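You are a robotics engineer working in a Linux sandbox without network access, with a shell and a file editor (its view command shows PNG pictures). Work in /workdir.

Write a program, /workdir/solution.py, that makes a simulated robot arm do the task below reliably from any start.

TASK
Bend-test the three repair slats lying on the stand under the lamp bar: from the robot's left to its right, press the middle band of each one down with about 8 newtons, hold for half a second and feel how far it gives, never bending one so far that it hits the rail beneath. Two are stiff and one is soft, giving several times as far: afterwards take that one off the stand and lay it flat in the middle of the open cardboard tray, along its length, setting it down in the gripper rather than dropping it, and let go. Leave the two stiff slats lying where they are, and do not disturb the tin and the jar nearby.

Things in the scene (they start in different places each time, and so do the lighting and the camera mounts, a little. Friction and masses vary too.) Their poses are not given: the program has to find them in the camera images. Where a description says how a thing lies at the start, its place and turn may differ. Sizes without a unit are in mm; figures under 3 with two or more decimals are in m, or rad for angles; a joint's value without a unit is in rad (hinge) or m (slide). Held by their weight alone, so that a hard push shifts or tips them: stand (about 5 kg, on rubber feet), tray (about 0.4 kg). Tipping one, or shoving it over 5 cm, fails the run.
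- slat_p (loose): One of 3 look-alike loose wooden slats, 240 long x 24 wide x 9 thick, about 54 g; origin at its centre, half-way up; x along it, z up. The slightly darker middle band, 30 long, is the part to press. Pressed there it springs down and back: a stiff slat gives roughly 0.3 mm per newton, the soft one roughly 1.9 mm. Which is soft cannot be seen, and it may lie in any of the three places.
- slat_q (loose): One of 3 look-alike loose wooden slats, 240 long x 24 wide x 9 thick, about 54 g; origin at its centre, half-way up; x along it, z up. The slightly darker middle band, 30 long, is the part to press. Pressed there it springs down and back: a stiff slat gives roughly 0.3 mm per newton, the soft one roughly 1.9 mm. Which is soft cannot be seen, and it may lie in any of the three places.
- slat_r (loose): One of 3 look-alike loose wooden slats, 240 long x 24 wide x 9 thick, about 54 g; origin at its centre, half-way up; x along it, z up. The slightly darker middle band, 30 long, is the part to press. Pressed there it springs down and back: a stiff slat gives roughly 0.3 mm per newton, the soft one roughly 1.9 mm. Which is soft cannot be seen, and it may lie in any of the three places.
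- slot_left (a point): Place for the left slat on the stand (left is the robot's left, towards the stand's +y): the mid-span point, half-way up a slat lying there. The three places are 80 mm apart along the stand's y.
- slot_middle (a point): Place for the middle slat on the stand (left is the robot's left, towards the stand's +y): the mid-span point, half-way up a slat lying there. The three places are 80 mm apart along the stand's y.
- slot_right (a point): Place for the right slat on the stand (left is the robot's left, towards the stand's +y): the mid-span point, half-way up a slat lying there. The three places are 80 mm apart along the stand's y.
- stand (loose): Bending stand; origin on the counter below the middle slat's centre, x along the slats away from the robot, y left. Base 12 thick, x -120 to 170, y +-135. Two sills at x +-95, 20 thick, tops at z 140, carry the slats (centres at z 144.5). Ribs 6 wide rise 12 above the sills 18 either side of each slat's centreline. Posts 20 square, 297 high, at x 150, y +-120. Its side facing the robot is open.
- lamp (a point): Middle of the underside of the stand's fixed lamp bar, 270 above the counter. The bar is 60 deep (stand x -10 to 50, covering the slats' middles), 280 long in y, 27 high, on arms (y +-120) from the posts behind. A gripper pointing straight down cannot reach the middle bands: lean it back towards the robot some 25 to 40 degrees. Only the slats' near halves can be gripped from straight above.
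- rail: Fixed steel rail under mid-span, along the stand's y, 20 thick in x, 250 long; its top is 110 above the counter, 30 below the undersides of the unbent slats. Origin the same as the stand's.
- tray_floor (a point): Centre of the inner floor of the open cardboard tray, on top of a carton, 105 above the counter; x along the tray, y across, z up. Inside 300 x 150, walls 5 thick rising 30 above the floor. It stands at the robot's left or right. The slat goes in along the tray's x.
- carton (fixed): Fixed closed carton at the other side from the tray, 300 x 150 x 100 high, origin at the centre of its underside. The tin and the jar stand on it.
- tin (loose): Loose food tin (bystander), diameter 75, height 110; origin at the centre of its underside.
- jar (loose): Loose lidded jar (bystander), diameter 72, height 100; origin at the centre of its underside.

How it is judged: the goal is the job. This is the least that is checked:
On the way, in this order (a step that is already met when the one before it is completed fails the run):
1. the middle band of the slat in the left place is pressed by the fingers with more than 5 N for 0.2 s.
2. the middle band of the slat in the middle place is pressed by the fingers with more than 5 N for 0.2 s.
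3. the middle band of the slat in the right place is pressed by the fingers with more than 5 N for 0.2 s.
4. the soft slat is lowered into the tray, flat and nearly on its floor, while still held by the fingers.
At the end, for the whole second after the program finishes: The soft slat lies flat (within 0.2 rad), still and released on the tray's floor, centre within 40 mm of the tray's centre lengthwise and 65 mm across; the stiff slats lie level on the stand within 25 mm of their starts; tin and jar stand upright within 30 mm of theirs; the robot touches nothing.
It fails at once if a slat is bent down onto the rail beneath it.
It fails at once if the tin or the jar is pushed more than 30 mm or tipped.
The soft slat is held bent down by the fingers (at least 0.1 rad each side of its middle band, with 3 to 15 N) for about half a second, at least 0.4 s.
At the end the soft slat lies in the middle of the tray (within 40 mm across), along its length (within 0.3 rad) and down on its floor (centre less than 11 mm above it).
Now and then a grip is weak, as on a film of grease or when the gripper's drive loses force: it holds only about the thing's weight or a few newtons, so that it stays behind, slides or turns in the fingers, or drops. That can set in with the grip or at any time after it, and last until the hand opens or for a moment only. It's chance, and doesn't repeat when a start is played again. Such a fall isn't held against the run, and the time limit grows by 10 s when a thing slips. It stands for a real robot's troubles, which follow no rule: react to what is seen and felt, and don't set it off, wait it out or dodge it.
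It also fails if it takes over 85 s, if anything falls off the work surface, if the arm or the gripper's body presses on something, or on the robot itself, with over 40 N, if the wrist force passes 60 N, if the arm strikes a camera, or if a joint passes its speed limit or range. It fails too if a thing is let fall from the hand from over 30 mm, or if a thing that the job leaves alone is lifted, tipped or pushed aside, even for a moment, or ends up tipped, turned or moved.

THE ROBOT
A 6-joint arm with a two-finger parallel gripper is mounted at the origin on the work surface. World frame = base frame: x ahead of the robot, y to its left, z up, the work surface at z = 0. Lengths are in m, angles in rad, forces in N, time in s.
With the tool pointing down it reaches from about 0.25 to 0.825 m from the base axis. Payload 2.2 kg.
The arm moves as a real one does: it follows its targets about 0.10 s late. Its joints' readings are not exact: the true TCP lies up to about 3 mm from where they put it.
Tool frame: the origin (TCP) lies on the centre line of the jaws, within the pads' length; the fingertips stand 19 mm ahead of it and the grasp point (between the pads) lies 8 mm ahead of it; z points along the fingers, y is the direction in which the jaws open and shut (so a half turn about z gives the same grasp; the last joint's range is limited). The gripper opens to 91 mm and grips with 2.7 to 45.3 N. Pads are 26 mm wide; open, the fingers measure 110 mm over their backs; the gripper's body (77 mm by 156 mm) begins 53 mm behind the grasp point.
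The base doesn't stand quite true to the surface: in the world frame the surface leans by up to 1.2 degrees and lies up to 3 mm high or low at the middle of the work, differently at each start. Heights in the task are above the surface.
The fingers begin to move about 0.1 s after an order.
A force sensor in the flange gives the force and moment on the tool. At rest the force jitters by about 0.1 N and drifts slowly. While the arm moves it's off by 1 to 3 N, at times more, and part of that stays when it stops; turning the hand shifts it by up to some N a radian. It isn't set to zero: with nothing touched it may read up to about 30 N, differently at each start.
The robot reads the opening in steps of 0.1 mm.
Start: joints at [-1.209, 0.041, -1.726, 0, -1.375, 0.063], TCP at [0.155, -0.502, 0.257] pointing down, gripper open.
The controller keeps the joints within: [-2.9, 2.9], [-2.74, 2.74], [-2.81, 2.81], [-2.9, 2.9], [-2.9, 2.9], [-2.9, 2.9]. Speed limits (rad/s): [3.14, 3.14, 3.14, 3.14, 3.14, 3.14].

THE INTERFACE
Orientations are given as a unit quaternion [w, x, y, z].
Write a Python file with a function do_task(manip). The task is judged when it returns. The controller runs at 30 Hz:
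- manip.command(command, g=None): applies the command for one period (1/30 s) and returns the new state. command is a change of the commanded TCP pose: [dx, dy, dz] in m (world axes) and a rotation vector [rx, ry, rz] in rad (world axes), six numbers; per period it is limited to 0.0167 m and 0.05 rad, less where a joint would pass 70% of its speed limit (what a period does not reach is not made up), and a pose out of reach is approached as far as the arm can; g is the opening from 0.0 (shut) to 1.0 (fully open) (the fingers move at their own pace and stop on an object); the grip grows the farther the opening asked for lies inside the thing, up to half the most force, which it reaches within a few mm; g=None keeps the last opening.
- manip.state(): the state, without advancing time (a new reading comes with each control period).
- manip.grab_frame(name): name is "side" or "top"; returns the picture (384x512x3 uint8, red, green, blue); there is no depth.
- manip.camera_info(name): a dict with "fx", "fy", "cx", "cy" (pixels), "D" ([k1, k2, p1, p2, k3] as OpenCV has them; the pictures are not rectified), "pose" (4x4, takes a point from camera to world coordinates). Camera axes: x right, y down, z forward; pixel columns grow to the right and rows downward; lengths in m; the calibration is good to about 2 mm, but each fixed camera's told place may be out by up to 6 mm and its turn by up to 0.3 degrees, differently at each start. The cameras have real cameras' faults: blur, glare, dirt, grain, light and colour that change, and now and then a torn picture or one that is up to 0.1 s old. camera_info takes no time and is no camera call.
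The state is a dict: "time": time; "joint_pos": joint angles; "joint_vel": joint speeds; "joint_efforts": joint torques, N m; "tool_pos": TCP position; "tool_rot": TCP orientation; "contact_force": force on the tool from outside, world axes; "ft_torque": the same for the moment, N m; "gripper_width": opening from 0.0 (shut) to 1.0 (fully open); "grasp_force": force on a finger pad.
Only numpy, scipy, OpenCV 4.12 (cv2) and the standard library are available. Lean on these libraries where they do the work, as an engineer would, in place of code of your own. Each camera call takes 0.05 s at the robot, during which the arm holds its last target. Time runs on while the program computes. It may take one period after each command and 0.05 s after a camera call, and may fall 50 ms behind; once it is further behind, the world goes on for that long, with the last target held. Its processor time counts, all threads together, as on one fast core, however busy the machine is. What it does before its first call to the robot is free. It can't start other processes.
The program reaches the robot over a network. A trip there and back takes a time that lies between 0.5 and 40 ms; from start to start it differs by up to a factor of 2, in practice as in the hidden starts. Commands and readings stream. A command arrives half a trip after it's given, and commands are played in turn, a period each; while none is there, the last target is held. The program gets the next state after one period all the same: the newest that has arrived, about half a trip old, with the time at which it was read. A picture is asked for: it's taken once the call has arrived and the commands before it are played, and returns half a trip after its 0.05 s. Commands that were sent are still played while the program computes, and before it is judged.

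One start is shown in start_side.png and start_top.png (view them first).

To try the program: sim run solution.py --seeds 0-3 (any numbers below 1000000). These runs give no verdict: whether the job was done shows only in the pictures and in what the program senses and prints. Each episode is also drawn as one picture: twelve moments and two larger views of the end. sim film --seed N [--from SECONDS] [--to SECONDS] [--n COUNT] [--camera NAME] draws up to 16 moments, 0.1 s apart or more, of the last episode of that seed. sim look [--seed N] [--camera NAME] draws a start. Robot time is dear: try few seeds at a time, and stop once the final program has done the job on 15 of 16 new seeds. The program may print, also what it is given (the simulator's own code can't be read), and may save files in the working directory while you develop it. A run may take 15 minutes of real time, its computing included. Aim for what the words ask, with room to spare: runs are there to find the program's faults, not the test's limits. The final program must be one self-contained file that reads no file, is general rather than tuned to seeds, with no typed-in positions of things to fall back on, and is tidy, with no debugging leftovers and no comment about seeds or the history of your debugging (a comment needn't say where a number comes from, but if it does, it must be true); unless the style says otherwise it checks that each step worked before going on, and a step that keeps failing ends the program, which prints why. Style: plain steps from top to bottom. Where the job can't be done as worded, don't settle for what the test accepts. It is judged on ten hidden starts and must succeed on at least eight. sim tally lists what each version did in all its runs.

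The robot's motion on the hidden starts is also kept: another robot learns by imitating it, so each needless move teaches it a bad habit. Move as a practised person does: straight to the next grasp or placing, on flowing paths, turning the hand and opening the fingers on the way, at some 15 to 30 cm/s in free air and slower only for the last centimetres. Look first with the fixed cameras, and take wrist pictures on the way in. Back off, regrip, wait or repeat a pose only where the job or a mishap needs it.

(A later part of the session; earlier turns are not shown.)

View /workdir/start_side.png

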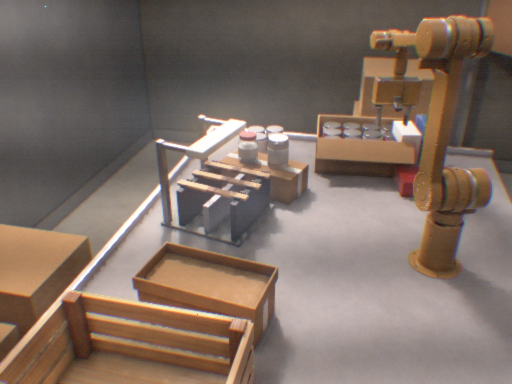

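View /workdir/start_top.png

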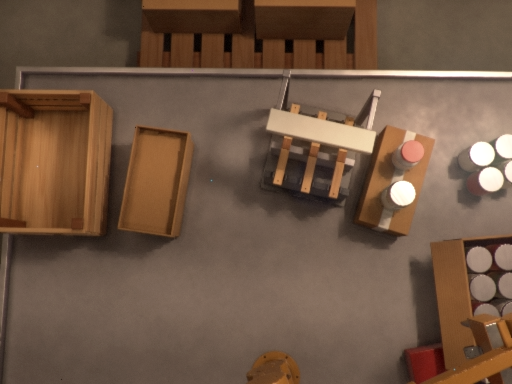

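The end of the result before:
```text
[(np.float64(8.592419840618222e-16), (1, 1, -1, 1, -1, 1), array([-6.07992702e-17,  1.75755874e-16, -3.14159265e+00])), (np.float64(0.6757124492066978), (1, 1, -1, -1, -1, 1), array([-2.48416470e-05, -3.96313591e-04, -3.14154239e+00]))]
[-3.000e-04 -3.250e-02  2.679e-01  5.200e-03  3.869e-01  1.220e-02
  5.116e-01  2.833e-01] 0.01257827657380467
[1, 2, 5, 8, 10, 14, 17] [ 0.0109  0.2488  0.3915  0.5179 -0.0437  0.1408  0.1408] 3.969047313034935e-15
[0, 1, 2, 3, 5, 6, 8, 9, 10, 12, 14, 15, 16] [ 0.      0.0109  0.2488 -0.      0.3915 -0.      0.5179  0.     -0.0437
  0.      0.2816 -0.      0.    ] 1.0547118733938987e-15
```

```bash
cd /workdir; cat > vis.py <<'E'
import itertools

import cv2
import numpy as np
from scipy.ndimage import map_coordinates
from scipy.optimize import least_squares
from scipy.spatial.transform import Rotation


def box(x0, x1, y0, y1, z0, z1):
    """Lowest and highest corner in m of a box given in mm."""
    return np.array([[x0, y0, z0], [x1, y1, z1]]) / 1000


SLAT = box(-120, 120, -12, 12, -4.5, 4.5)
LAMP = box(-10, 50, -140, 140, 270, 297)
TRAY = box(-155, 155, -80, 80, 100, 135)
TRAY_FOOT = box(-150, 150, -75, 75, 0, 100)
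HAND = box(-22, 22, -78, 78, -153, -66)
SLOT_Y = (0.08, 0.0, -0.08)
SLOT_Z = 0.1445
RIBS = [box(x - 10, x + 10, y + s - 3, y + s + 3, 140, 152)
        for x in (-95, 95) for y in (80, 0, -80) for s in (-18, 18)]
POSTS = [box(140, 160, y - 10, y + 10, 0, 297) for y in (-120, 120)]


class Failure(Exception):
    pass


def pose(position=(0, 0, 0), turn=(0, 0, 0)):
    T = np.eye(4)
    T[:3, :3] = cv2.Rodrigues(np.array(turn, float))[0]
    T[:3, 3] = position
    return T


def flat(x, y, yaw, z=0.0):
    return pose((x, y, z), (0, 0, yaw))


def apply(T, points):
    return np.asarray(points) @ T[:3, :3].T + T[:3, 3]


class Camera:
    def __init__(self, info):
        self.focal = np.array([info["fx"], info["fy"]])
        self.centre = np.array([info["cx"], info["cy"]])
        self.k1, self.k2 = info["D"][:2]
        self.told = self.pose = np.array(info["pose"])

    def project(self, points):
        p = (points - self.pose[:3, 3]) @ self.pose[:3, :3]
        p = p[..., :2] / p[..., 2:]
        r2 = (p * p).sum(-1, keepdims=True)
        return p * (1 + self.k1 * r2 + self.k2 * r2 * r2) * self.focal + self.centre


def features(picture):
    rgb = picture.astype(np.float32)
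    rgb /= np.median(rgb[::4, ::4].reshape(-1, 3), axis=0) + 1
    r, g, b = cv2.split(rgb)
    return {"brown": np.clip((r - b) / (r + g + b + 0.3), 0, 0.2) / 0.2,
            "wood": r - 0.6 * b, "card": r - b, "white": np.minimum(g, b)}


CELL = 0.004
GRID = np.stack(np.meshgrid(np.arange(0.05, 1.0, CELL), np.arange(-0.7, 0.7, CELL), indexing="ij"), -1)


def plan_view(camera, image, height):
    points = np.dstack([GRID, np.full(GRID.shape[:2], height)])
    return cv2.remap(image, camera.project(points).astype(np.float32), None, cv2.INTER_LINEAR)


def contrast(view, yaw, inner, outer):
    """Mean of a plan view over the inner rectangles less its mean over the rest of the outer one"""
    axis = np.arange(-50, 51) * CELL * 1000
    u, v = np.meshgrid(axis, axis, indexing="ij")
    x, y = u * np.cos(yaw) + v * np.sin(yaw), v * np.cos(yaw) - u * np.sin(yaw)
    inside, around = (sum((x > x0) & (x < x1) & (y > y0) & (y < y1) for x0, x1, y0, y1 in rects).astype(np.float32)
                      for rects in (inner, [outer]))
    around -= inside
    return cv2.filter2D(view, -1, inside / inside.sum() - around / around.sum(), borderType=cv2.BORDER_CONSTANT)


def best_place(score_at, yaws, allowed):
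    scores = np.array([score_at(yaw) * allowed for yaw in yaws])
    k, i, j = np.unravel_index(scores.argmax(), scores.shape)
    return np.r_[GRID[i, j], yaws[k]], scores[k, i, j]


def rough_places(camera, maps):
    reach = np.linalg.norm(GRID, axis=-1)
    in_reach = (reach > 0.25) & (reach < 0.83) & (GRID[..., 0] > 0.2)
    slats = plan_view(camera, maps["brown"], 0.149)
    lamp = np.log(plan_view(camera, maps["white"], 0.297) + 0.3)
    stripes = [(-120, -15, y - 12, y + 12) for y in (-80, 0, 80)]
    stand, a = best_place(
        lambda yaw: np.sqrt(contrast(slats, yaw, stripes, (-135, -15, -115, 115)).clip(0)
        * contrast(lamp, yaw, [(-10, 50, -140, 140)], (-30, 70, -155, 155)).clip(0)),
        np.radians(np.arange(-42, 43, 3)), in_reach)
    rim = plan_view(camera, maps["brown"], 0.135)
    tray, b = best_place(
        lambda yaw: contrast(rim, yaw, [(-155, 155, -80, 80)], (-175, 175, -100, 100))
        + 0.5 * contrast(rim, yaw, [(-130, 130, -25, 25)], (-150, 150, -75, 75)),
        np.radians(np.arange(-45, 46, 3)), in_reach)
    return stand, a, tray, b


def outline(shape, eye, step):
    """Points on the edges that bound a box as seen from eye, with each edge's direction"""
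    facing = np.array([eye < shape[0], eye > shape[1]])
    points, directions = [], []
    for k, a, b in itertools.product(range(3), (0, 1), (0, 1)):
        i, j = (k + 1) % 3, (k + 2) % 3
        length = shape[1, k] - shape[0, k]
        if facing[a, i] != facing[b, j] and length > 0.02:
            p = np.empty((max(3, int(length / step)), 3))
            p[:, i], p[:, j] = shape[a, i], shape[b, j]
            p[:, k] = np.linspace(shape[0, k] + 0.005, shape[1, k] - 0.005, len(p))
            points.append(p)
            directions.append(np.tile(np.eye(3)[k], (len(p), 1)))
    return np.vstack(points), np.vstack(directions)


def hidden(points, eye, solids, margin=0.004):
    covered = np.zeros(len(points), bool)
    for T, shapes in solids:
        back = np.linalg.inv(T)
        start = apply(back, points)
        grown = np.array(shapes) + [[-margin], [margin]]
        t = (grown[:, :, None] - start) / (apply(back, eye) - start + 1e-12)
        enter, leave = t.min(1).max(-1), t.max(1).min(-1)
        covered |= ((enter < leave) & (leave > 0)).any(0)
    return covered


def find_edges(camera, image, T, shape, solids, reach, step=0.01):
    eye = camera.pose[:3, 3]
    points, directions = outline(shape, apply(np.linalg.inv(T), eye), step)
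    seen = ~hidden(apply(T, points), eye, solids)
    points, directions = points[seen], directions[seen]
    pixels = camera.project(apply(T, points))
    along = camera.project(apply(T, points + 0.001 * directions)) - pixels
    along /= np.linalg.norm(along, axis=1, keepdims=True)
    normals = along[:, ::-1] * [1, -1]
    normals *= np.sign(((pixels - camera.project(apply(T, shape.mean(0)))) * normals).sum(1, keepdims=True))
    offsets = np.arange(-reach - 0.75, reach + 0.8, 0.25)
    at = (pixels[:, None, None] + offsets[:, None, None] * normals[:, None, None]
          + np.array([-1, 0, 1])[:, None] * along[:, None, None])
    profile = map_coordinates(image, [at[..., 1], at[..., 0]], order=1, mode="nearest").mean(-1)
    fall = profile[:, :-6] - profile[:, 6:]
    peak = fall.argmax(1)
    good = (peak > 0) & (peak < fall.shape[1] - 1) & (fall.max(1) > 0.08)
    found = pixels + offsets[3:-3][peak, None] * normals
    return points[good], found[good], normals[good]


class Scene:
    SPREAD = np.r_[0.003, 0.012, 0.012, [0.05, 0.05, 0.2] * 2, [0.004, 0.003, 0.02] * 3, ([0.004] * 3 + [0.003] * 3) * 2]

    def __init__(self, cameras, stand, tray):
        self.cameras = cameras
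        self.guess = np.r_[0, 0, 0, stand, tray, np.zeros(21)]
        self.values = self.guess.copy()
        self.edges = {}
        self.poses = {}
        self.place(self.values)

    def place(self, v):
        surface = pose((0.5, 0, v[0]), (v[1], v[2], 0)) @ pose((-0.5, 0, 0))
        stand = surface @ flat(*v[3:6])
        self.poses.update(surface=surface, stand=stand, tray=surface @ flat(*v[6:9]))
        for i, (dx, dy, turn) in enumerate(v[9:18].reshape(3, 3)):
            self.poses[i] = stand @ flat(dx, SLOT_Y[i] + dy, turn, SLOT_Z)
        for camera, error in zip(self.cameras.values(), v[18:].reshape(2, 6)):
            camera.pose = camera.told @ pose(error[:3], error[3:])

    def misses(self, key):
        points, found, normals = self.edges[key]
        return ((self.cameras[key[0]].project(apply(self.poses[key[1]], points)) - found) * normals).sum(1)

    def fit(self, maps, parts, reaches):
        def residuals(v):
            self.place(v)
            miss = np.concatenate([self.misses(key) for key in self.edges])
            return np.r_[np.sign(miss) * soft * np.sqrt(np.log1p((miss / soft) ** 2)), (v - self.guess) / self.SPREAD]

        for reach in reaches:
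            soft = reach / 4
            for (name, camera), (part, shape, look, solids) in itertools.product(self.cameras.items(), parts):
                self.edges[name, part, look] = find_edges(camera, maps[name][look], self.poses[part], shape,
                    [(self.poses[p], s) for p, s in solids], reach)
            self.values = least_squares(residuals, self.values, x_scale=self.SPREAD, max_nfev=4).x
            self.place(self.values)


def survey(cameras, maps):
    stand, a, tray, b = rough_places(cameras["top"], maps["top"])
    scene = Scene(cameras, stand, tray)
    parts = [(i, SLAT, "wood", [("stand", [LAMP] + POSTS)]) for i in range(3)]
    parts += [("stand", LAMP, "white", []), ("tray", TRAY, "card", [("stand", [LAMP] + POSTS), ("tray", [TRAY_FOOT + [[0, 0, 0], [0, 0, 0]]])])]
    scene.fit(maps, parts, (5, 3, 2))
    return scene, a, b
E
cat > tv.py <<'E'
import pickle,time,sys
from vis import *
cv2.setNumThreads(1)
def draw(sc,d,parts,cen,k=4,w=64):
    o=[]
    for n,c in sc.cameras.items():
        u,v=c.project(cen).astype(int)
        a=np.pad(np.median(d[n],0).astype(np.uint8)[:,:,::-1],((200,200),(200,200),(0,0)))
        a=cv2.resize(a[v+200-w:v+200+w,u+200-w:u+200+w],None,fx=k,fy=k,interpolation=cv2.INTER_CUBIC)
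        f=lambda p:tuple(((p-[u-w,v-w]+.5)*k-.5).round().astype(int))
        for key,(P,F,N) in sc.edges.items():
            if key[0]!=n: continue
            for p,q in zip(c.project(apply(sc.poses[key[1]],P)),F):
                cv2.circle(a,f(q),1,(0,0,255),-1);cv2.circle(a,f(p),1,(255,0,0),-1)
        o.append(a)
    return np.hstack(o)
if __name__=='__main__':
  out=[];out2=[]
  for s in range(16):
    d=pickle.load(open(f'data/s{s}.pkl','rb'));t=time.process_time()
    cams={n:Camera(d['info'][n]) for n in('top','side')}
    maps={n:features(np.median(d['img'][n],0)) for n in cams}
    sc,a,b=survey(cams,maps);v=sc.values
    print(s,'%.2fs %.2f %.2f'%(time.process_time()-t,a,b),v[3:9].round(3),(v[:3]*1e3).round(0),(v[9:18]*1e3).round(0),[round(float(np.mean(abs(sc.misses(k))<.7)),1) for k in sc.edges])
    out.append(draw(sc,d['img'],None,apply(sc.poses['stand'],[0,0,.2]),3));out2.append(draw(sc,d['img'],None,apply(sc.poses['tray'],[0,0,.1]),2,90))
  for nm,o in(('a',out),('b',out2)):
    for h in range(2): cv2.imwrite(f'z{nm}{h}.png',np.vstack([np.hstack(o[i:i+2]) for i in range(8*h,8*h+8,2)]))
E
OMP_NUM_THREADS=1 OPENBLAS_NUM_THREADS=1 python3 -c "
import numpy as np;np.set_printoptions(suppress=True,linewidth=250);exec(open('tv.py').read())"
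```

View /workdir/za1.png

View /workdir/zb1.png

```text
0 3.07s 0.56 0.55 [ 0.561 -0.002 -0.251  0.272 -0.522 -0.034] [-2. 14.  1.] [ 3.  1. -4. -0.  0.  1.  3. -2. -5.] [1.0, 1.0, 1.0, 0.9, 0.5, 1.0, 1.0, 0.9, 0.6, 0.4]
1 2.95s 0.63 0.54 [ 0.618  0.126  0.325  0.391  0.387 -0.065] [-2.  3. 18.] [-1. -0.  2.  2. -1.  1. -1. -0.  1.] [1.0, 1.0, 1.0, 0.7, 0.9, 1.0, 0.9, 1.0, 0.8, 1.0]
2 2.96s 0.66 0.67 [ 0.56   0.07   0.137  0.456  0.334 -0.216] [-1. 13. -5.] [ 2.  1.  0. -2. -0. -4.  0. -0. -4.] [1.0, 1.0, 1.0, 0.7, 0.5, 1.0, 0.9, 0.9, 0.8, 0.5]
3 2.97s 0.57 0.52 [ 0.497  0.044  0.292  0.266 -0.504  0.101] [ -2.  -2. -17.] [-6.  1.  7.  0. -1.  4. -3. -0. -1.] [0.9, 1.0, 1.0, 0.5, 0.2, 1.0, 0.9, 0.7, 0.7, 0.9]
4 2.86s 0.56 0.56 [0.543 0.037 0.176 0.414 0.283 0.065] [-2. -5.  9.] [ 1. -0. -1.  5. -0.  0. -1. -0. -0.] [1.0, 1.0, 1.0, 0.7, 0.9, 0.6, 0.7, 0.6, 0.9, 0.8]
5 2.66s 0.58 0.54 [ 0.651  0.012  0.158  0.39  -0.331  0.012] [-1. 16.  1.] [-3. -0. -6. -4.  1. -6.  0.  1. -2.] [1.0, 1.0, 1.0, 0.8, 1.0, 0.9, 1.0, 1.0, 0.6, 0.5]
6 2.73s 0.55 0.59 [ 0.558 -0.066  0.193  0.448 -0.338  0.047] [-1.  6.  4.] [ 4.  0.  4.  1. -2. -1. -7. -1.  2.] [1.0, 1.0, 1.0, 0.8, 0.8, 0.9, 0.8, 0.7, 0.9, 0.5]
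7 2.77s 0.62 0.56 [ 0.514 -0.03   0.141  0.389  0.317 -0.098] [-1.  6. -7.] [ -2.   1.  -7.   3.   0. -10.  -4.   0.  -7.] [1.0, 1.0, 1.0, 0.2, 0.9, 0.6, 0.6, 0.3, 0.5, 0.9]
8 2.97s 0.60 0.65 [ 0.491  0.136 -0.081  0.404 -0.244  0.102] [  1. -15.  11.] [ 4.  2.  3. -4.  2.  2. -3.  1. -0.] [1.0, 1.0, 1.0, 0.6, 0.7, 0.7, 0.6, 0.5, 0.4, 0.8]
9 3.18s 0.47 0.41 [ 0.545 -0.042  0.124  0.582 -0.29  -0.289] [-2. -3. 14.] [ 4.  0.  2. -5. -1. -5. -5. -1. -2.] [1.0, 1.0, 0.9, 0.9, 0.6, 1.0, 1.0, 0.7, 0.7, 0.4]
10 2.92s 0.67 0.62 [ 0.694  0.044 -0.125  0.474 -0.315  0.109] [-1.  8. 14.] [ 1. -0.  1. -1.  1. -2.  1.  0. -6.] [1.0, 1.0, 1.0, 0.7, 1.0, 1.0, 0.9, 0.7, 0.4, 0.7]
11 3.24s 0.26 0.44 [ 0.634 -0.005  0.174  0.463  0.401 -0.083] [-1. -7. -7.] [-3.  1.  0.  6. -0.  2.  2. -1. -5.] [1.0, 1.0, 1.0, 0.9, 1.0, 0.7, 0.5, 0.4, 0.7, 0.9]
12 2.88s 0.68 0.61 [ 0.594  0.028 -0.266  0.408  0.371  0.054] [  0. -10.  -9.] [ 0.  0. -3.  6.  1.  0. -2.  0.  1.] [1.0, 1.0, 1.0, 0.9, 0.9, 0.7, 0.6, 0.4, 0.7, 0.9]
13 3.18s 0.61 0.69 [ 0.646  0.02   0.105  0.55  -0.249  0.086] [ 0.  9. 14.] [-3.  0. -7.  6.  0. -3. -3. -1. -6.] [1.0, 1.0, 1.0, 0.7, 0.9, 1.0, 1.0, 0.8, 0.9, 0.9]
14 3.30s 0.40 0.44 [ 0.665 -0.068 -0.253  0.375 -0.303  0.112] [  1.   8. -16.] [ 3. -1. -3.  1. -1. -3.  3. -1. -8.] [1.0, 0.9, 1.0, 0.8, 0.7, 0.7, 0.6, 0.5, 0.8, 0.8]
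15 2.72s 0.57 0.52 [ 0.585 -0.006  0.167  0.261 -0.5    0.102] [-2.  7.  7.] [ 2.  1.  2.  1.  2. -4.  1.  1. -1.] [1.0, 1.0, 1.0, 0.6, 0.7, 0.5, 0.4, 0.5, 0.5, 0.4]
```

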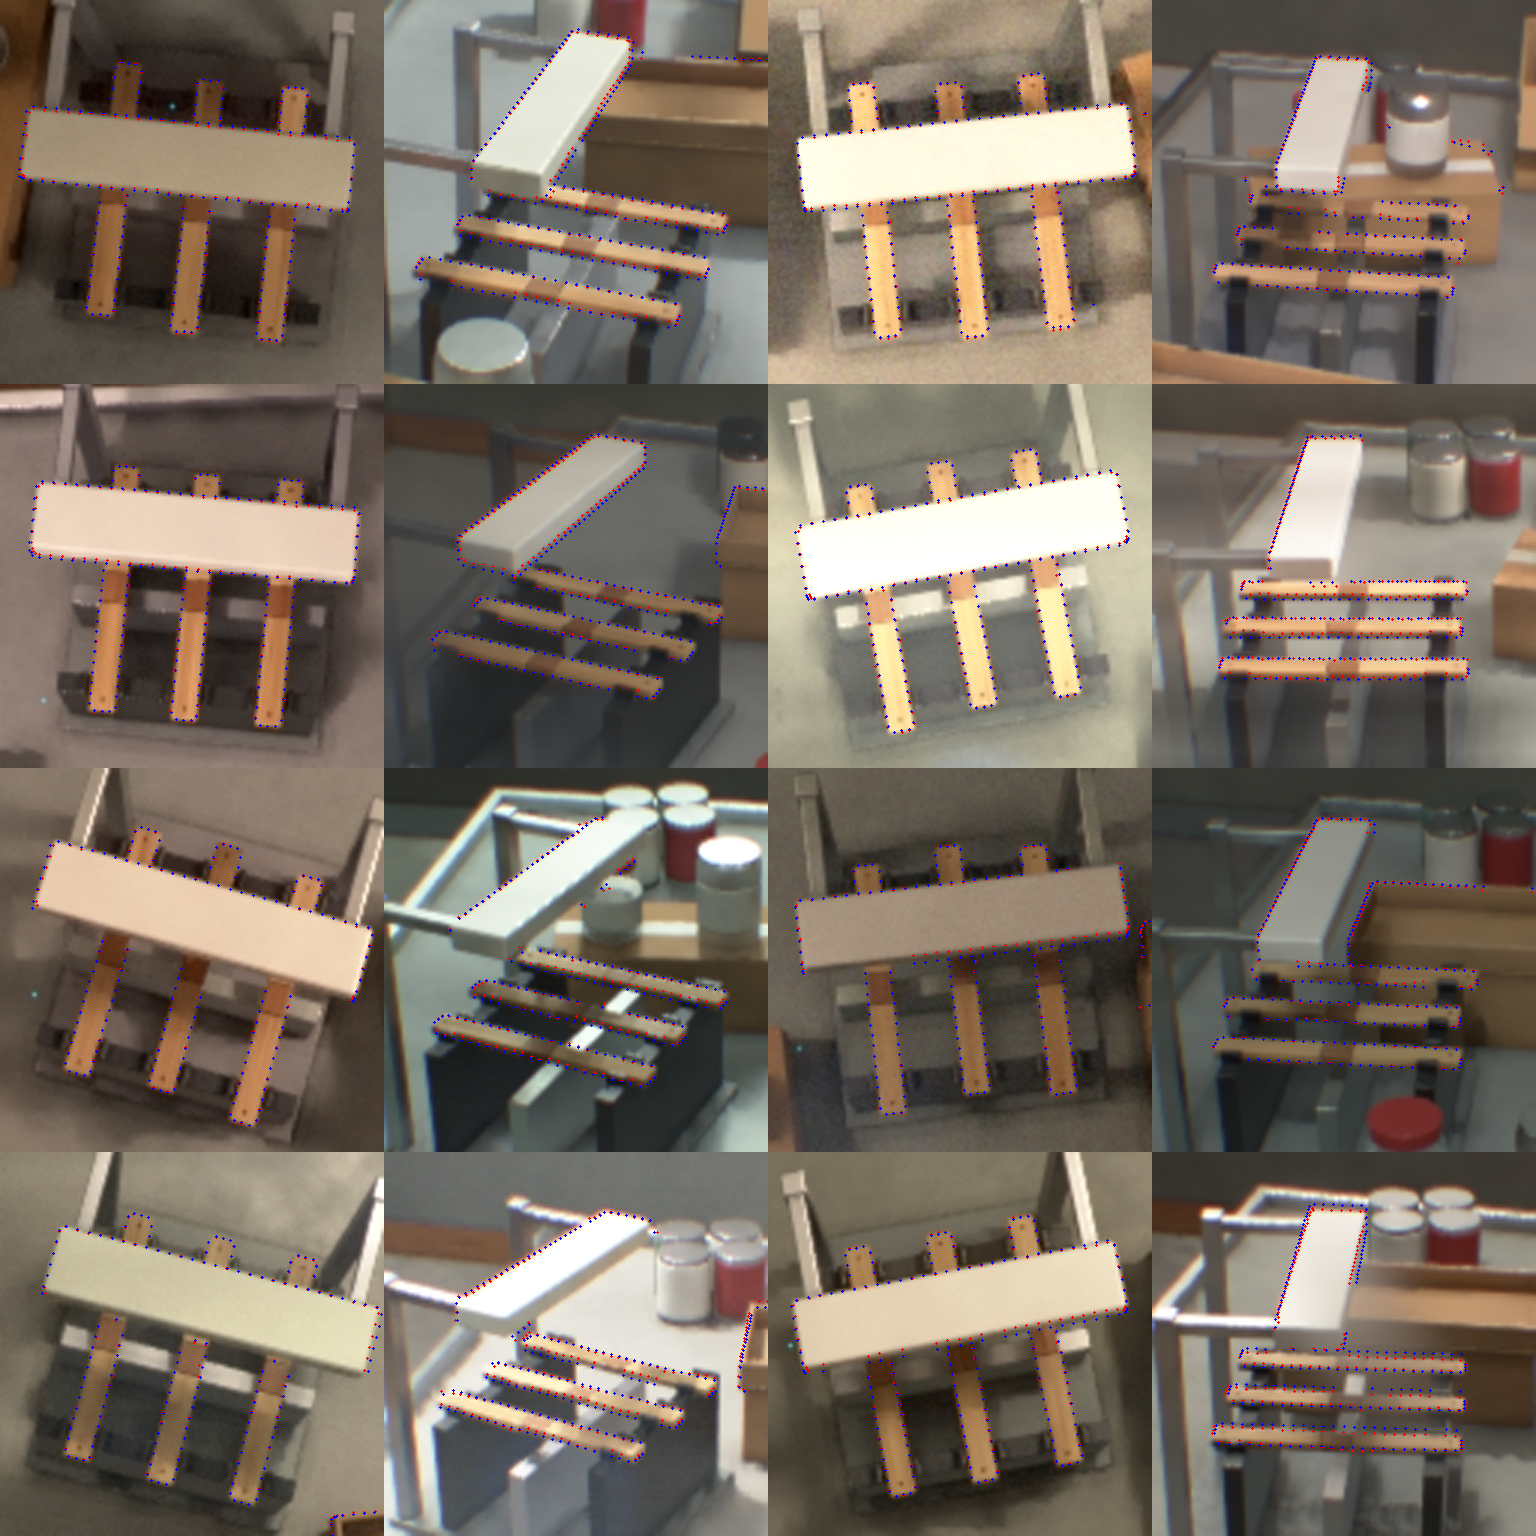

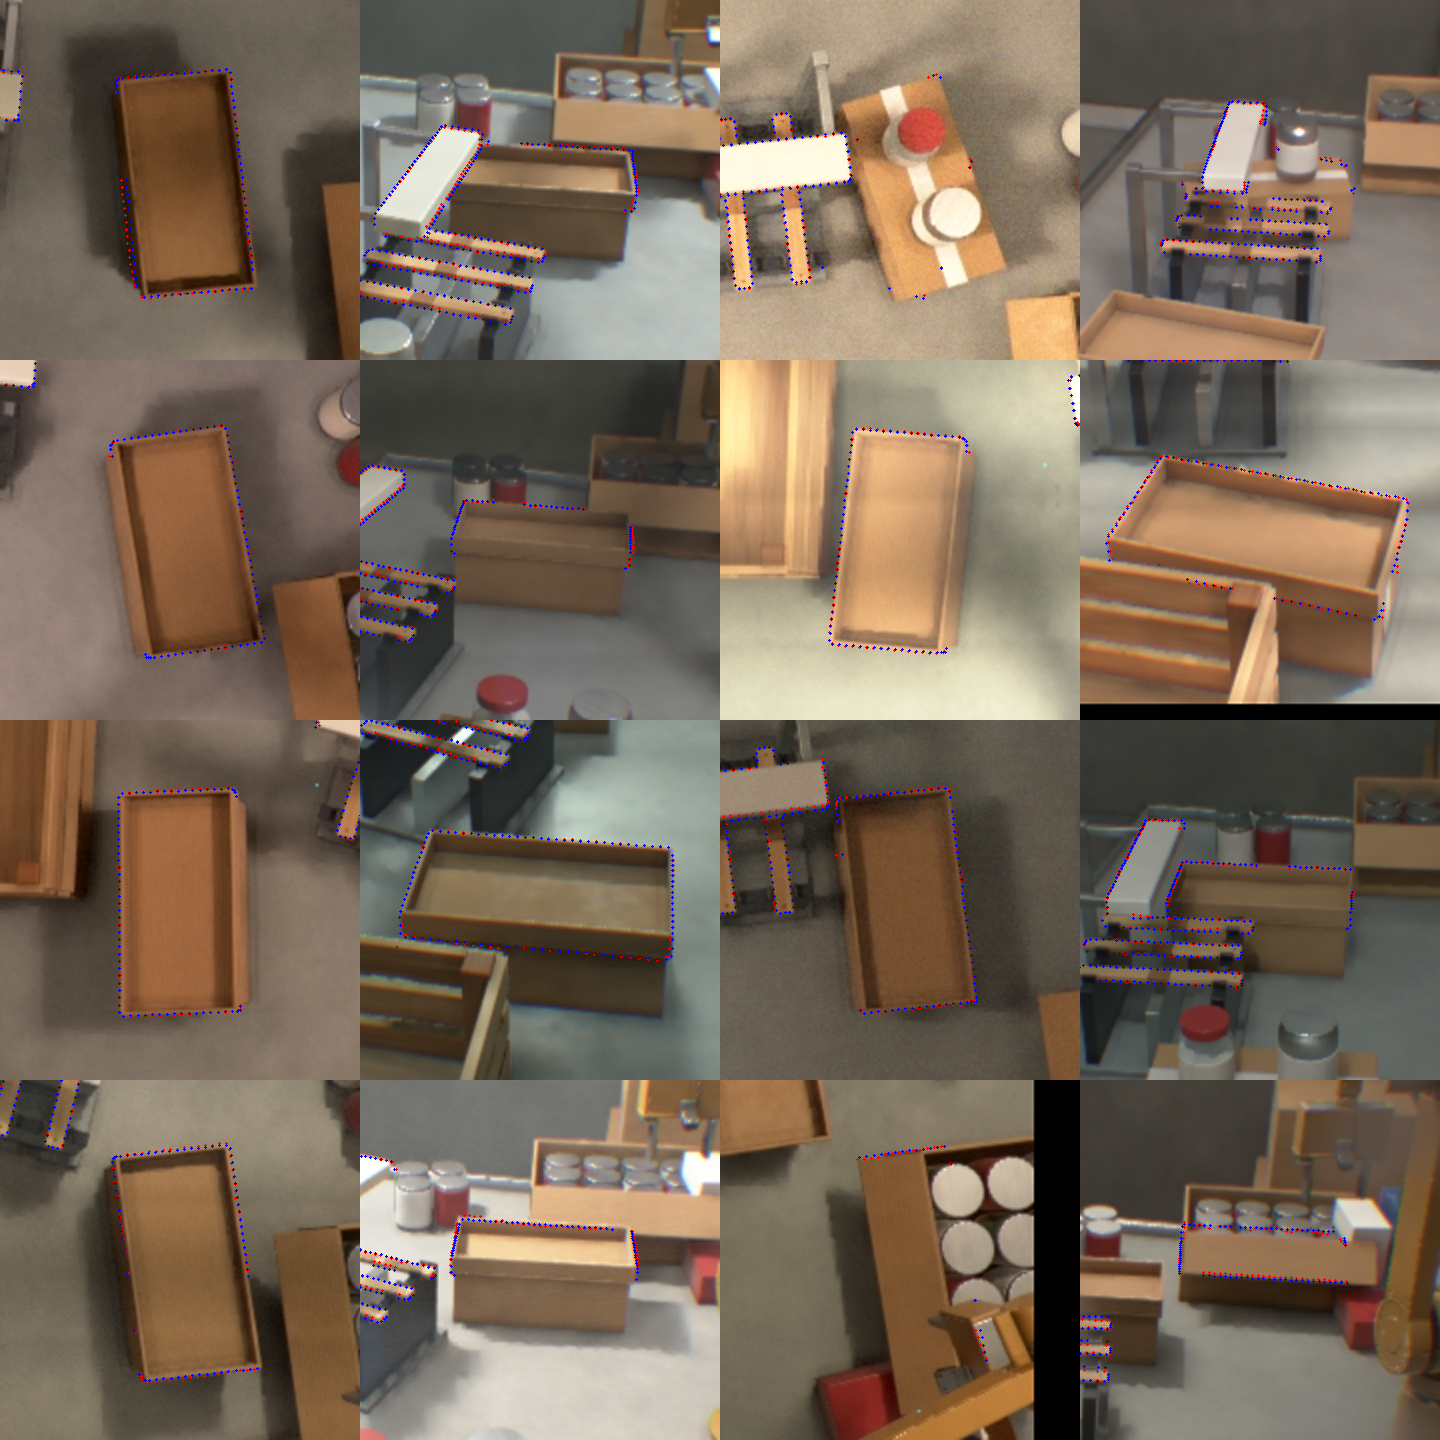

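```bash
cd /workdir; cat > t2.py <<'E'
import pickle
from vis import *
o=[]
for s in range(16):
    d=pickle.load(open(f'data/s{s}.pkl','rb'));c=Camera(d['info']['top'])
    rgb=cv2.GaussianBlur(np.median(d['img']['top'],0).astype(np.float32),(0,0),.8)
    rgb/=np.median(rgb[100::4, ::4].reshape(-1, 3), axis=0)+1
    r,g,b=cv2.split(rgb)
    o.append(plan_view(c,(r-b)/(r+g+b+.3),.135)[::-1,::-1])
a=np.vstack([np.hstack(o[i:i+4]) for i in range(0,16,4)])
cv2.imwrite('z.png',cv2.applyColorMap(np.clip((a+.1)/.5*255,0,255).astype(np.uint8),cv2.COLORMAP_JET))
E
python3 t2.py
```

View /workdir/z.png

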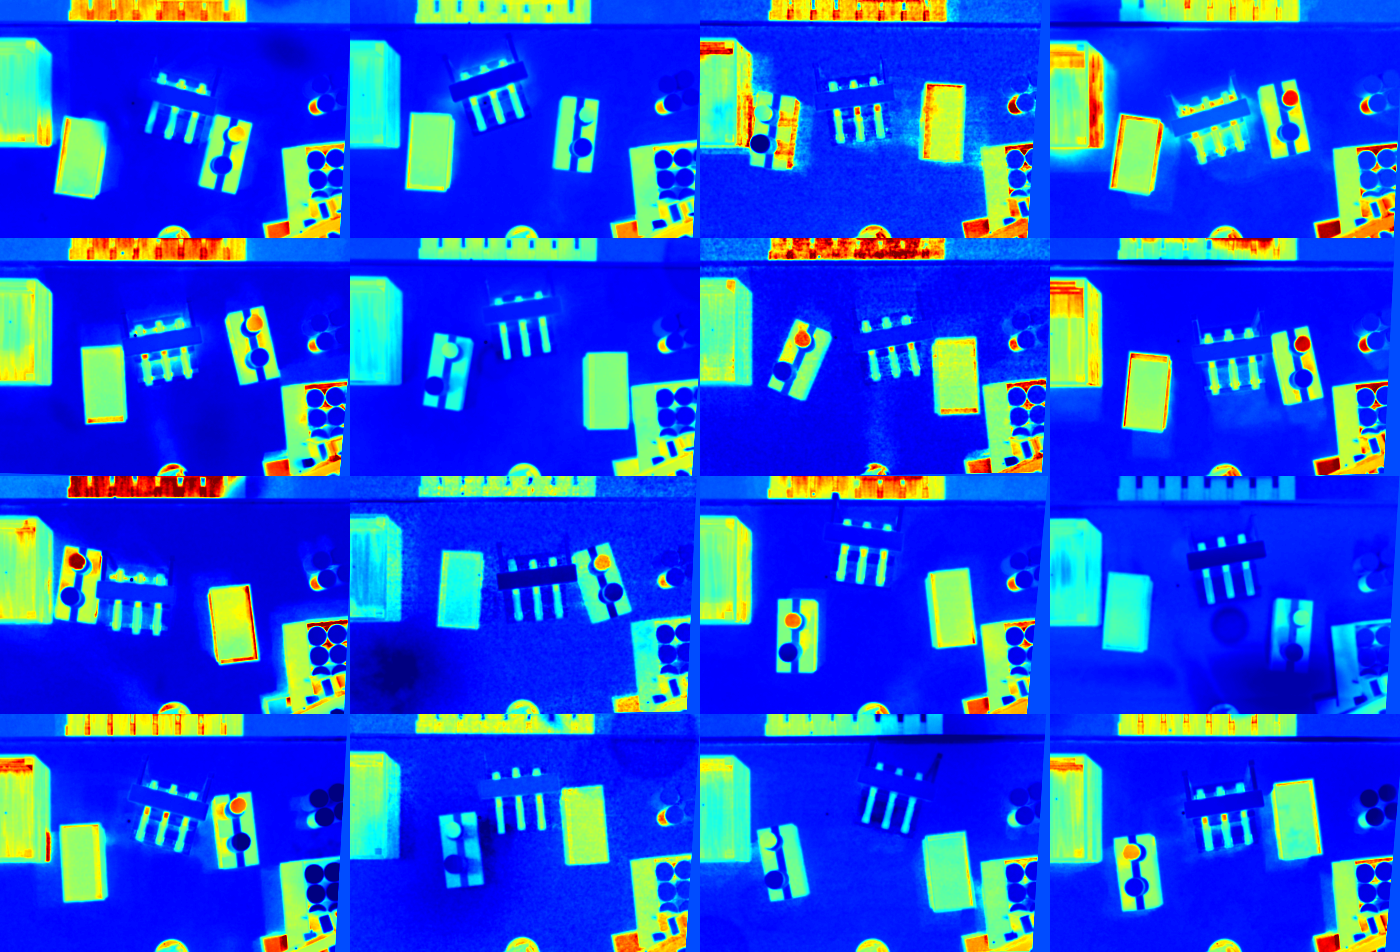

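```bash
cd /workdir; python3 - <<'E'
t=open('vis.py').read()
a=t.index('def features');b=t.index('def outline')
t=t[:a]+'''def features(picture):
    rgb = picture.astype(np.float32)
    rgb /= np.median(rgb[100::4, ::4].reshape(-1, 3), axis=0) + 1
    r, g, b = cv2.split(rgb)
    return {"brown": np.clip((r - b) / (r + g + b + 0.3), -0.05, 0.2),
            "wood": r - 0.6 * b, "card": r - b, "white": np.minimum(g, b)}


CELL = 0.006
GRID = np.stack(np.meshgrid(np.arange(0.0, 1.0, CELL), np.arange(-0.72, 0.72, CELL), indexing="ij"), -1)
REACH = np.linalg.norm(GRID, axis=-1)


def plan_view(camera, image, height):
    points = np.dstack([GRID, np.full(GRID.shape[:2], height)])
    return cv2.remap(cv2.GaussianBlur(image, (0, 0), 0.7), camera.project(points).astype(np.float32), None, cv2.INTER_LINEAR)


def stencil(yaw, inner, outer=None):
    """Filter for the mean over the inner rectangles (mm), less the mean over the rest of outer."""
    u, v = np.mgrid[-34:35, -34:35] * CELL * 1000
    x, y = u * np.cos(yaw) + v * np.sin(yaw), v * np.cos(yaw) - u * np.sin(yaw)

    def cover(x0, x1, y0, y1):
        depth = np.minimum(np.minimum(x - x0, x1 - x), np.minimum(y - y0, y1 - y))
        return np.clip(depth / (CELL * 1000) + 0.5, 0, 1)

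    inside = sum(cover(*rectangle) for rectangle in inner)
    weights = inside / inside.sum()
    if outer:
        around = cover(*outer) - inside
        weights -= around / around.sum()
    return weights.astype(np.float32)


YAWS = np.radians(np.arange(-45, 46, 5))
STAND_STENCILS = [(stencil(yaw, [(-120, -15, y - 12, y + 12) for y in (-80, 0, 80)], (-135, -15, -115, 115)),
                   stencil(yaw, [(-10, 50, -140, 140)], (-30, 70, -155, 155))) for yaw in YAWS]
TRAY_STENCILS = [(stencil(yaw, [(-155, 155, -80, 80)], (-175, 175, -100, 100)),
                  stencil(yaw, [(-130, 130, -55, 55)])) for yaw in YAWS]


def best_place(scores, yaws):
    scores = np.where((REACH > 0.25) & (REACH < 0.83), scores, -1)
    k, i, j = np.unravel_index(scores.argmax(), scores.shape)
    return np.r_[GRID[i, j], yaws[k]], scores[k, i, j]


def rough_places(camera, maps):
    slats = plan_view(camera, maps["brown"], 0.149)
    lamp = np.log(plan_view(camera, maps["white"], 0.297) + 0.3)
    stand, a = best_place([cv2.filter2D(slats, -1, stripes).clip(0) * cv2.filter2D(lamp, -1, bar).clip(0)
                        for stripes, bar in STAND_STENCILS], YAWS)
    rim = plan_view(camera, maps["brown"], 0.135)
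    mottle = np.abs(rim - cv2.blur(rim, (7, 7)))
    tray, b = best_place([cv2.filter2D(rim, -1, whole) - 5 * cv2.filter2D(mottle, -1, floor)
                       for whole, floor in TRAY_STENCILS], YAWS)
    return stand, a, tray, b


'''+t[b:]
t=t.replace("((enter < leave) & (leave > 0)).any(0)","(enter < leave).any(0)")
t=t.replace('''("tray", TRAY, "card", [("stand", [LAMP] + POSTS), ("tray", [TRAY_FOOT + [[0, 0, 0], [0, 0, 0]]])])]''','''("tray", TRAY, "card", [("stand", [STAND]), ("tray", [TRAY_FOOT])])]''').replace('SLOT_Y = ','STAND = box(-120, 170, -140, 140, 0, 297)\nSLOT_Y = ').replace('[("stand", [LAMP] + POSTS)]','[("stand", [LAMP])]')
open('vis.py','w').write(t)
E
sed -i 's/%.2fs %.2f %.2f/%.2fs %.3f %.3f/; s/^cv2.setNumThreads(1)/cv2.setNumThreads(1);np.set_printoptions(suppress=True,linewidth=250)/' tv.py
export OMP_NUM_THREADS=1 OPENBLAS_NUM_THREADS=1; python3 -m cProfile -s cumtime tv.py | grep -E "^[0-9]|vis.py|filter2D|least_sq|median"
```

View /workdir/zb0.png

```text
0 1.43s 0.070 0.104 [ 0.559 -0.003 -0.251  0.367  0.38  -0.134] [-1. 13.  4.] [ 3.  1. -6.  0.  0. -1.  3. -2. -6.] [1.0, 1.0, 1.0, 0.9, 0.9, 1.0, 1.0, 0.9, 0.6, 1.0]
1 1.46s 0.085 0.105 [ 0.618  0.125  0.326  0.391  0.385 -0.066] [-1.  3. 16.] [-1. -0. -0.  1. -1.  0. -2.  0. -0.] [1.0, 1.0, 1.0, 0.7, 0.9, 0.9, 0.9, 0.9, 0.9, 1.0]
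2 1.52s 0.091 0.114 [ 0.56   0.072  0.137  0.516 -0.279 -0.046] [-1. 15. -6.] [ 2.  1.  1. -2. -0. -4. -0. -0. -4.] [1.0, 1.0, 1.0, 0.7, 0.9, 1.0, 1.0, 0.9, 0.7, 0.8]
3 1.43s 0.059 0.092 [ 0.495  0.043  0.292  0.389  0.364 -0.147] [ -1.  -2. -15.] [-5.  1.  7.  2. -0.  2. -1. -0. -1.] [1.0, 1.0, 1.0, 0.5, 0.9, 1.0, 0.9, 0.8, 0.6, 0.9]
4 1.40s 0.078 0.143 [0.545 0.038 0.177 0.414 0.283 0.06 ] [-2.  2.  3.] [ 0. -1. -2.  4. -1.  0. -2. -1. -0.] [1.0, 1.0, 1.0, 0.7, 1.0, 0.7, 0.6, 0.6, 0.9, 0.8]
5 1.48s 0.079 0.116 [ 0.651  0.011  0.157  0.39  -0.332  0.013] [-1. 14.  4.] [-2. -0. -6. -3.  1. -6.  1.  1. -2.] [1.0, 1.0, 1.0, 0.8, 1.0, 0.9, 1.0, 1.0, 0.6, 0.9]
6 1.44s 0.080 0.106 [ 0.558 -0.069  0.192  0.447 -0.338  0.047] [-1. -2.  5.] [ 4.  1.  6.  1. -1. -0. -6.  0.  6.] [1.0, 1.0, 1.0, 0.8, 0.8, 0.9, 0.8, 0.6, 0.9, 0.6]
7 1.42s 0.071 0.118 [ 0.513 -0.029  0.137  0.388  0.317 -0.098] [ -1.  12. -13.] [-3.  1. -2.  3.  0. -5. -4. -0. -2.] [1.0, 1.0, 1.0, 0.5, 0.9, 0.6, 0.6, 0.3, 0.6, 0.9]
8 1.35s 0.082 0.144 [ 0.492  0.136 -0.08   0.403 -0.248  0.124] [ -0. -13.  12.] [ 4.  2.  3. -4.  2.  1. -4.  1. -1.] [1.0, 1.0, 1.0, 0.6, 0.9, 0.7, 0.6, 0.6, 0.5, 1.0]
9 1.35s 0.062 0.080 [ 0.544 -0.045  0.124  0.542  0.261 -0.06 ] [-2. -4. 15.] [ 3.  0.  1. -5. -1. -6. -5. -1. -2.] [1.0, 1.0, 1.0, 0.9, 0.9, 1.0, 1.0, 0.6, 0.7, 0.9]
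10 1.36s 0.094 0.125 [ 0.695  0.044 -0.127  0.473 -0.315  0.106] [-1.  9. 16.] [ 1.  0.  2. -0.  1. -1.  0.  0. -5.] [1.0, 1.0, 1.0, 0.7, 1.0, 0.9, 0.9, 0.7, 0.5, 0.8]
11 1.36s 0.026 0.086 [ 0.635 -0.008  0.177  0.464  0.398 -0.085] [-2. -7. -9.] [-3.  1. -1.  5. -0.  0.  2. -1. -6.] [1.0, 1.0, 1.0, 0.9, 0.9, 0.7, 0.6, 0.5, 0.5, 0.9]
12 1.39s 0.089 0.113 [ 0.595  0.027 -0.265  0.408  0.369  0.055] [ -0.  -7. -11.] [-0. -0. -3.  6.  1. -0. -3. -0. -0.] [1.0, 1.0, 1.0, 0.9, 0.9, 0.6, 0.6, 0.5, 0.8, 0.9]
13 1.41s 0.080 0.118 [ 0.647  0.02   0.104  0.551 -0.25   0.082] [-1.  8. 14.] [-3.  1. -6.  6.  0. -1. -3. -1. -5.] [1.0, 1.0, 1.0, 0.7, 0.9, 1.0, 0.9, 0.8, 0.8, 0.9]
14 1.37s 0.052 0.086 [ 0.664 -0.068 -0.253  0.374 -0.303  0.132] [  2.   6. -16.] [ 3. -0. -2.  1. -1. -4.  3. -0. -7.] [1.0, 0.9, 1.0, 0.8, 0.9, 0.7, 0.6, 0.5, 0.9, 0.7]
15 1.45s 0.077 0.095 [ 0.589  0.001  0.167  0.582 -0.299  0.125] [-1. 22. -5.] [ 1. -1. -2. -1.  1. -7. -0.  0. -2.] [1.0, 1.0, 1.0, 0.5, 0.9, 0.4, 0.5, 0.6, 0.7, 0.6]
       16    0.000    0.000   21.803    1.363 vis.py:209(survey)
       16    0.047    0.003   14.206    0.888 vis.py:109(rough_places)
     1216   13.788    0.011   13.788    0.011 {filter2D}
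       16    0.005    0.000    7.588    0.474 vis.py:194(fit)
       48    0.005    0.000    6.931    0.144 least_squares.py:266(least_squares)
     5952    0.009    0.000    6.438    0.001 least_squares.py:262(__call__)
     5952    0.210    0.000    6.430    0.001 vis.py:195(residuals)
     6016    0.557    0.000    3.632    0.001 vis.py:181(place)
    54144    0.402    0.000    3.006    0.000 vis.py:32(pose)
    59680    0.226    0.000    2.469    0.000 vis.py:190(misses)
      128    0.001    0.000    1.851    0.014 _function_base_impl.py:3936(median)
      128    0.007    0.000    1.815    0.014 _function_base_impl.py:4025(_median)
    30080    0.032    0.000    1.770    0.000 vis.py:39(flat)
    61552    1.432    0.000    1.754    0.000 vis.py:54(project)
        1    0.000    0.000    0.650    0.650 vis.py:1(<module>)
      480    0.116    0.000    0.620    0.001 vis.py:149(find_edges)
    63392    0.471    0.000    0.484    0.000 vis.py:43(apply)
8283/7152    0.004    0.000    0.330    0.000 {built-in method builtins.hasattr}
       48    0.002    0.000    0.208    0.004 vis.py:74(plan_view)
       32    0.086    0.003    0.160    0.005 vis.py:61(features)
      480    0.049    0.000    0.159    0.000 vis.py:121(outline)
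       32    0.089    0.003    0.099    0.003 vis.py:103(best_place)
      480    0.015    0.000    0.058    0.000 vis.py:137(hidden)
98056/96746    0.017    0.000    0.018    0.000 {built-in method builtins.len}
       76    0.005    0.000    0.017    0.000 vis.py:79(stencil)
       16    0.000    0.000    0.009    0.001 vis.py:173(__init__)
      171    0.005    0.000    0.007    0.000 vis.py:84(cover)
2650/2587    0.004    0.000    0.005    0.000 {built-in method __new__ of type object at 0x7f6664fd9c40}
      190    0.000    0.000    0.005    0.000 vis.py:88(<genexpr>)
       48    0.001    0.000    0.003    0.000 least_squares.py:102(prepare_bounds)
       48    0.001    0.000    0.001    0.000 least_squares.py:137(check_x_scale)
        1    0.000    0.000    0.001    0.001 least_squares.py:1(<module>)
       32    0.000    0.000    0.001    0.000 _utils_impl.py:650(_median_nancheck)
       32    0.000    0.000    0.001    0.000 vis.py:48(__init__)
       48    0.000    0.000    0.000    0.000 least_squares.py:113(check_tolerance)
       20    0.000    0.000    0.000    0.000 vis.py:10(box)
      144    0.000    0.000    0.000    0.000 least_squares.py:103(<genexpr>)
        1    0.000    0.000    0.000    0.000 vis.py:170(Scene)
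      144    0.000    0.000    0.000    0.000 least_squares.py:114(check)
      128    0.000    0.000    0.000    0.000 _function_base_impl.py:3931(_median_dispatcher)
       48    0.000    0.000    0.000    0.000 least_squares.py:257(__init__)
       48    0.000    0.000    0.000    0.000 least_squares.py:226(construct_loss_function)
       48    0.000    0.000    0.000    0.000 least_squares.py:167(check_jac_sparsity)
       48    0.000    0.000    0.000    0.000 least_squares.py:922(_dummy_hess)
        1    0.000    0.000    0.000    0.000 vis.py:47(Camera)
        1    0.000    0.000    0.000    0.000 least_squares.py:255(_WrapArgsKwargs)
        1    0.000    0.000    0.000    0.000 vis.py:28(Failure)
```

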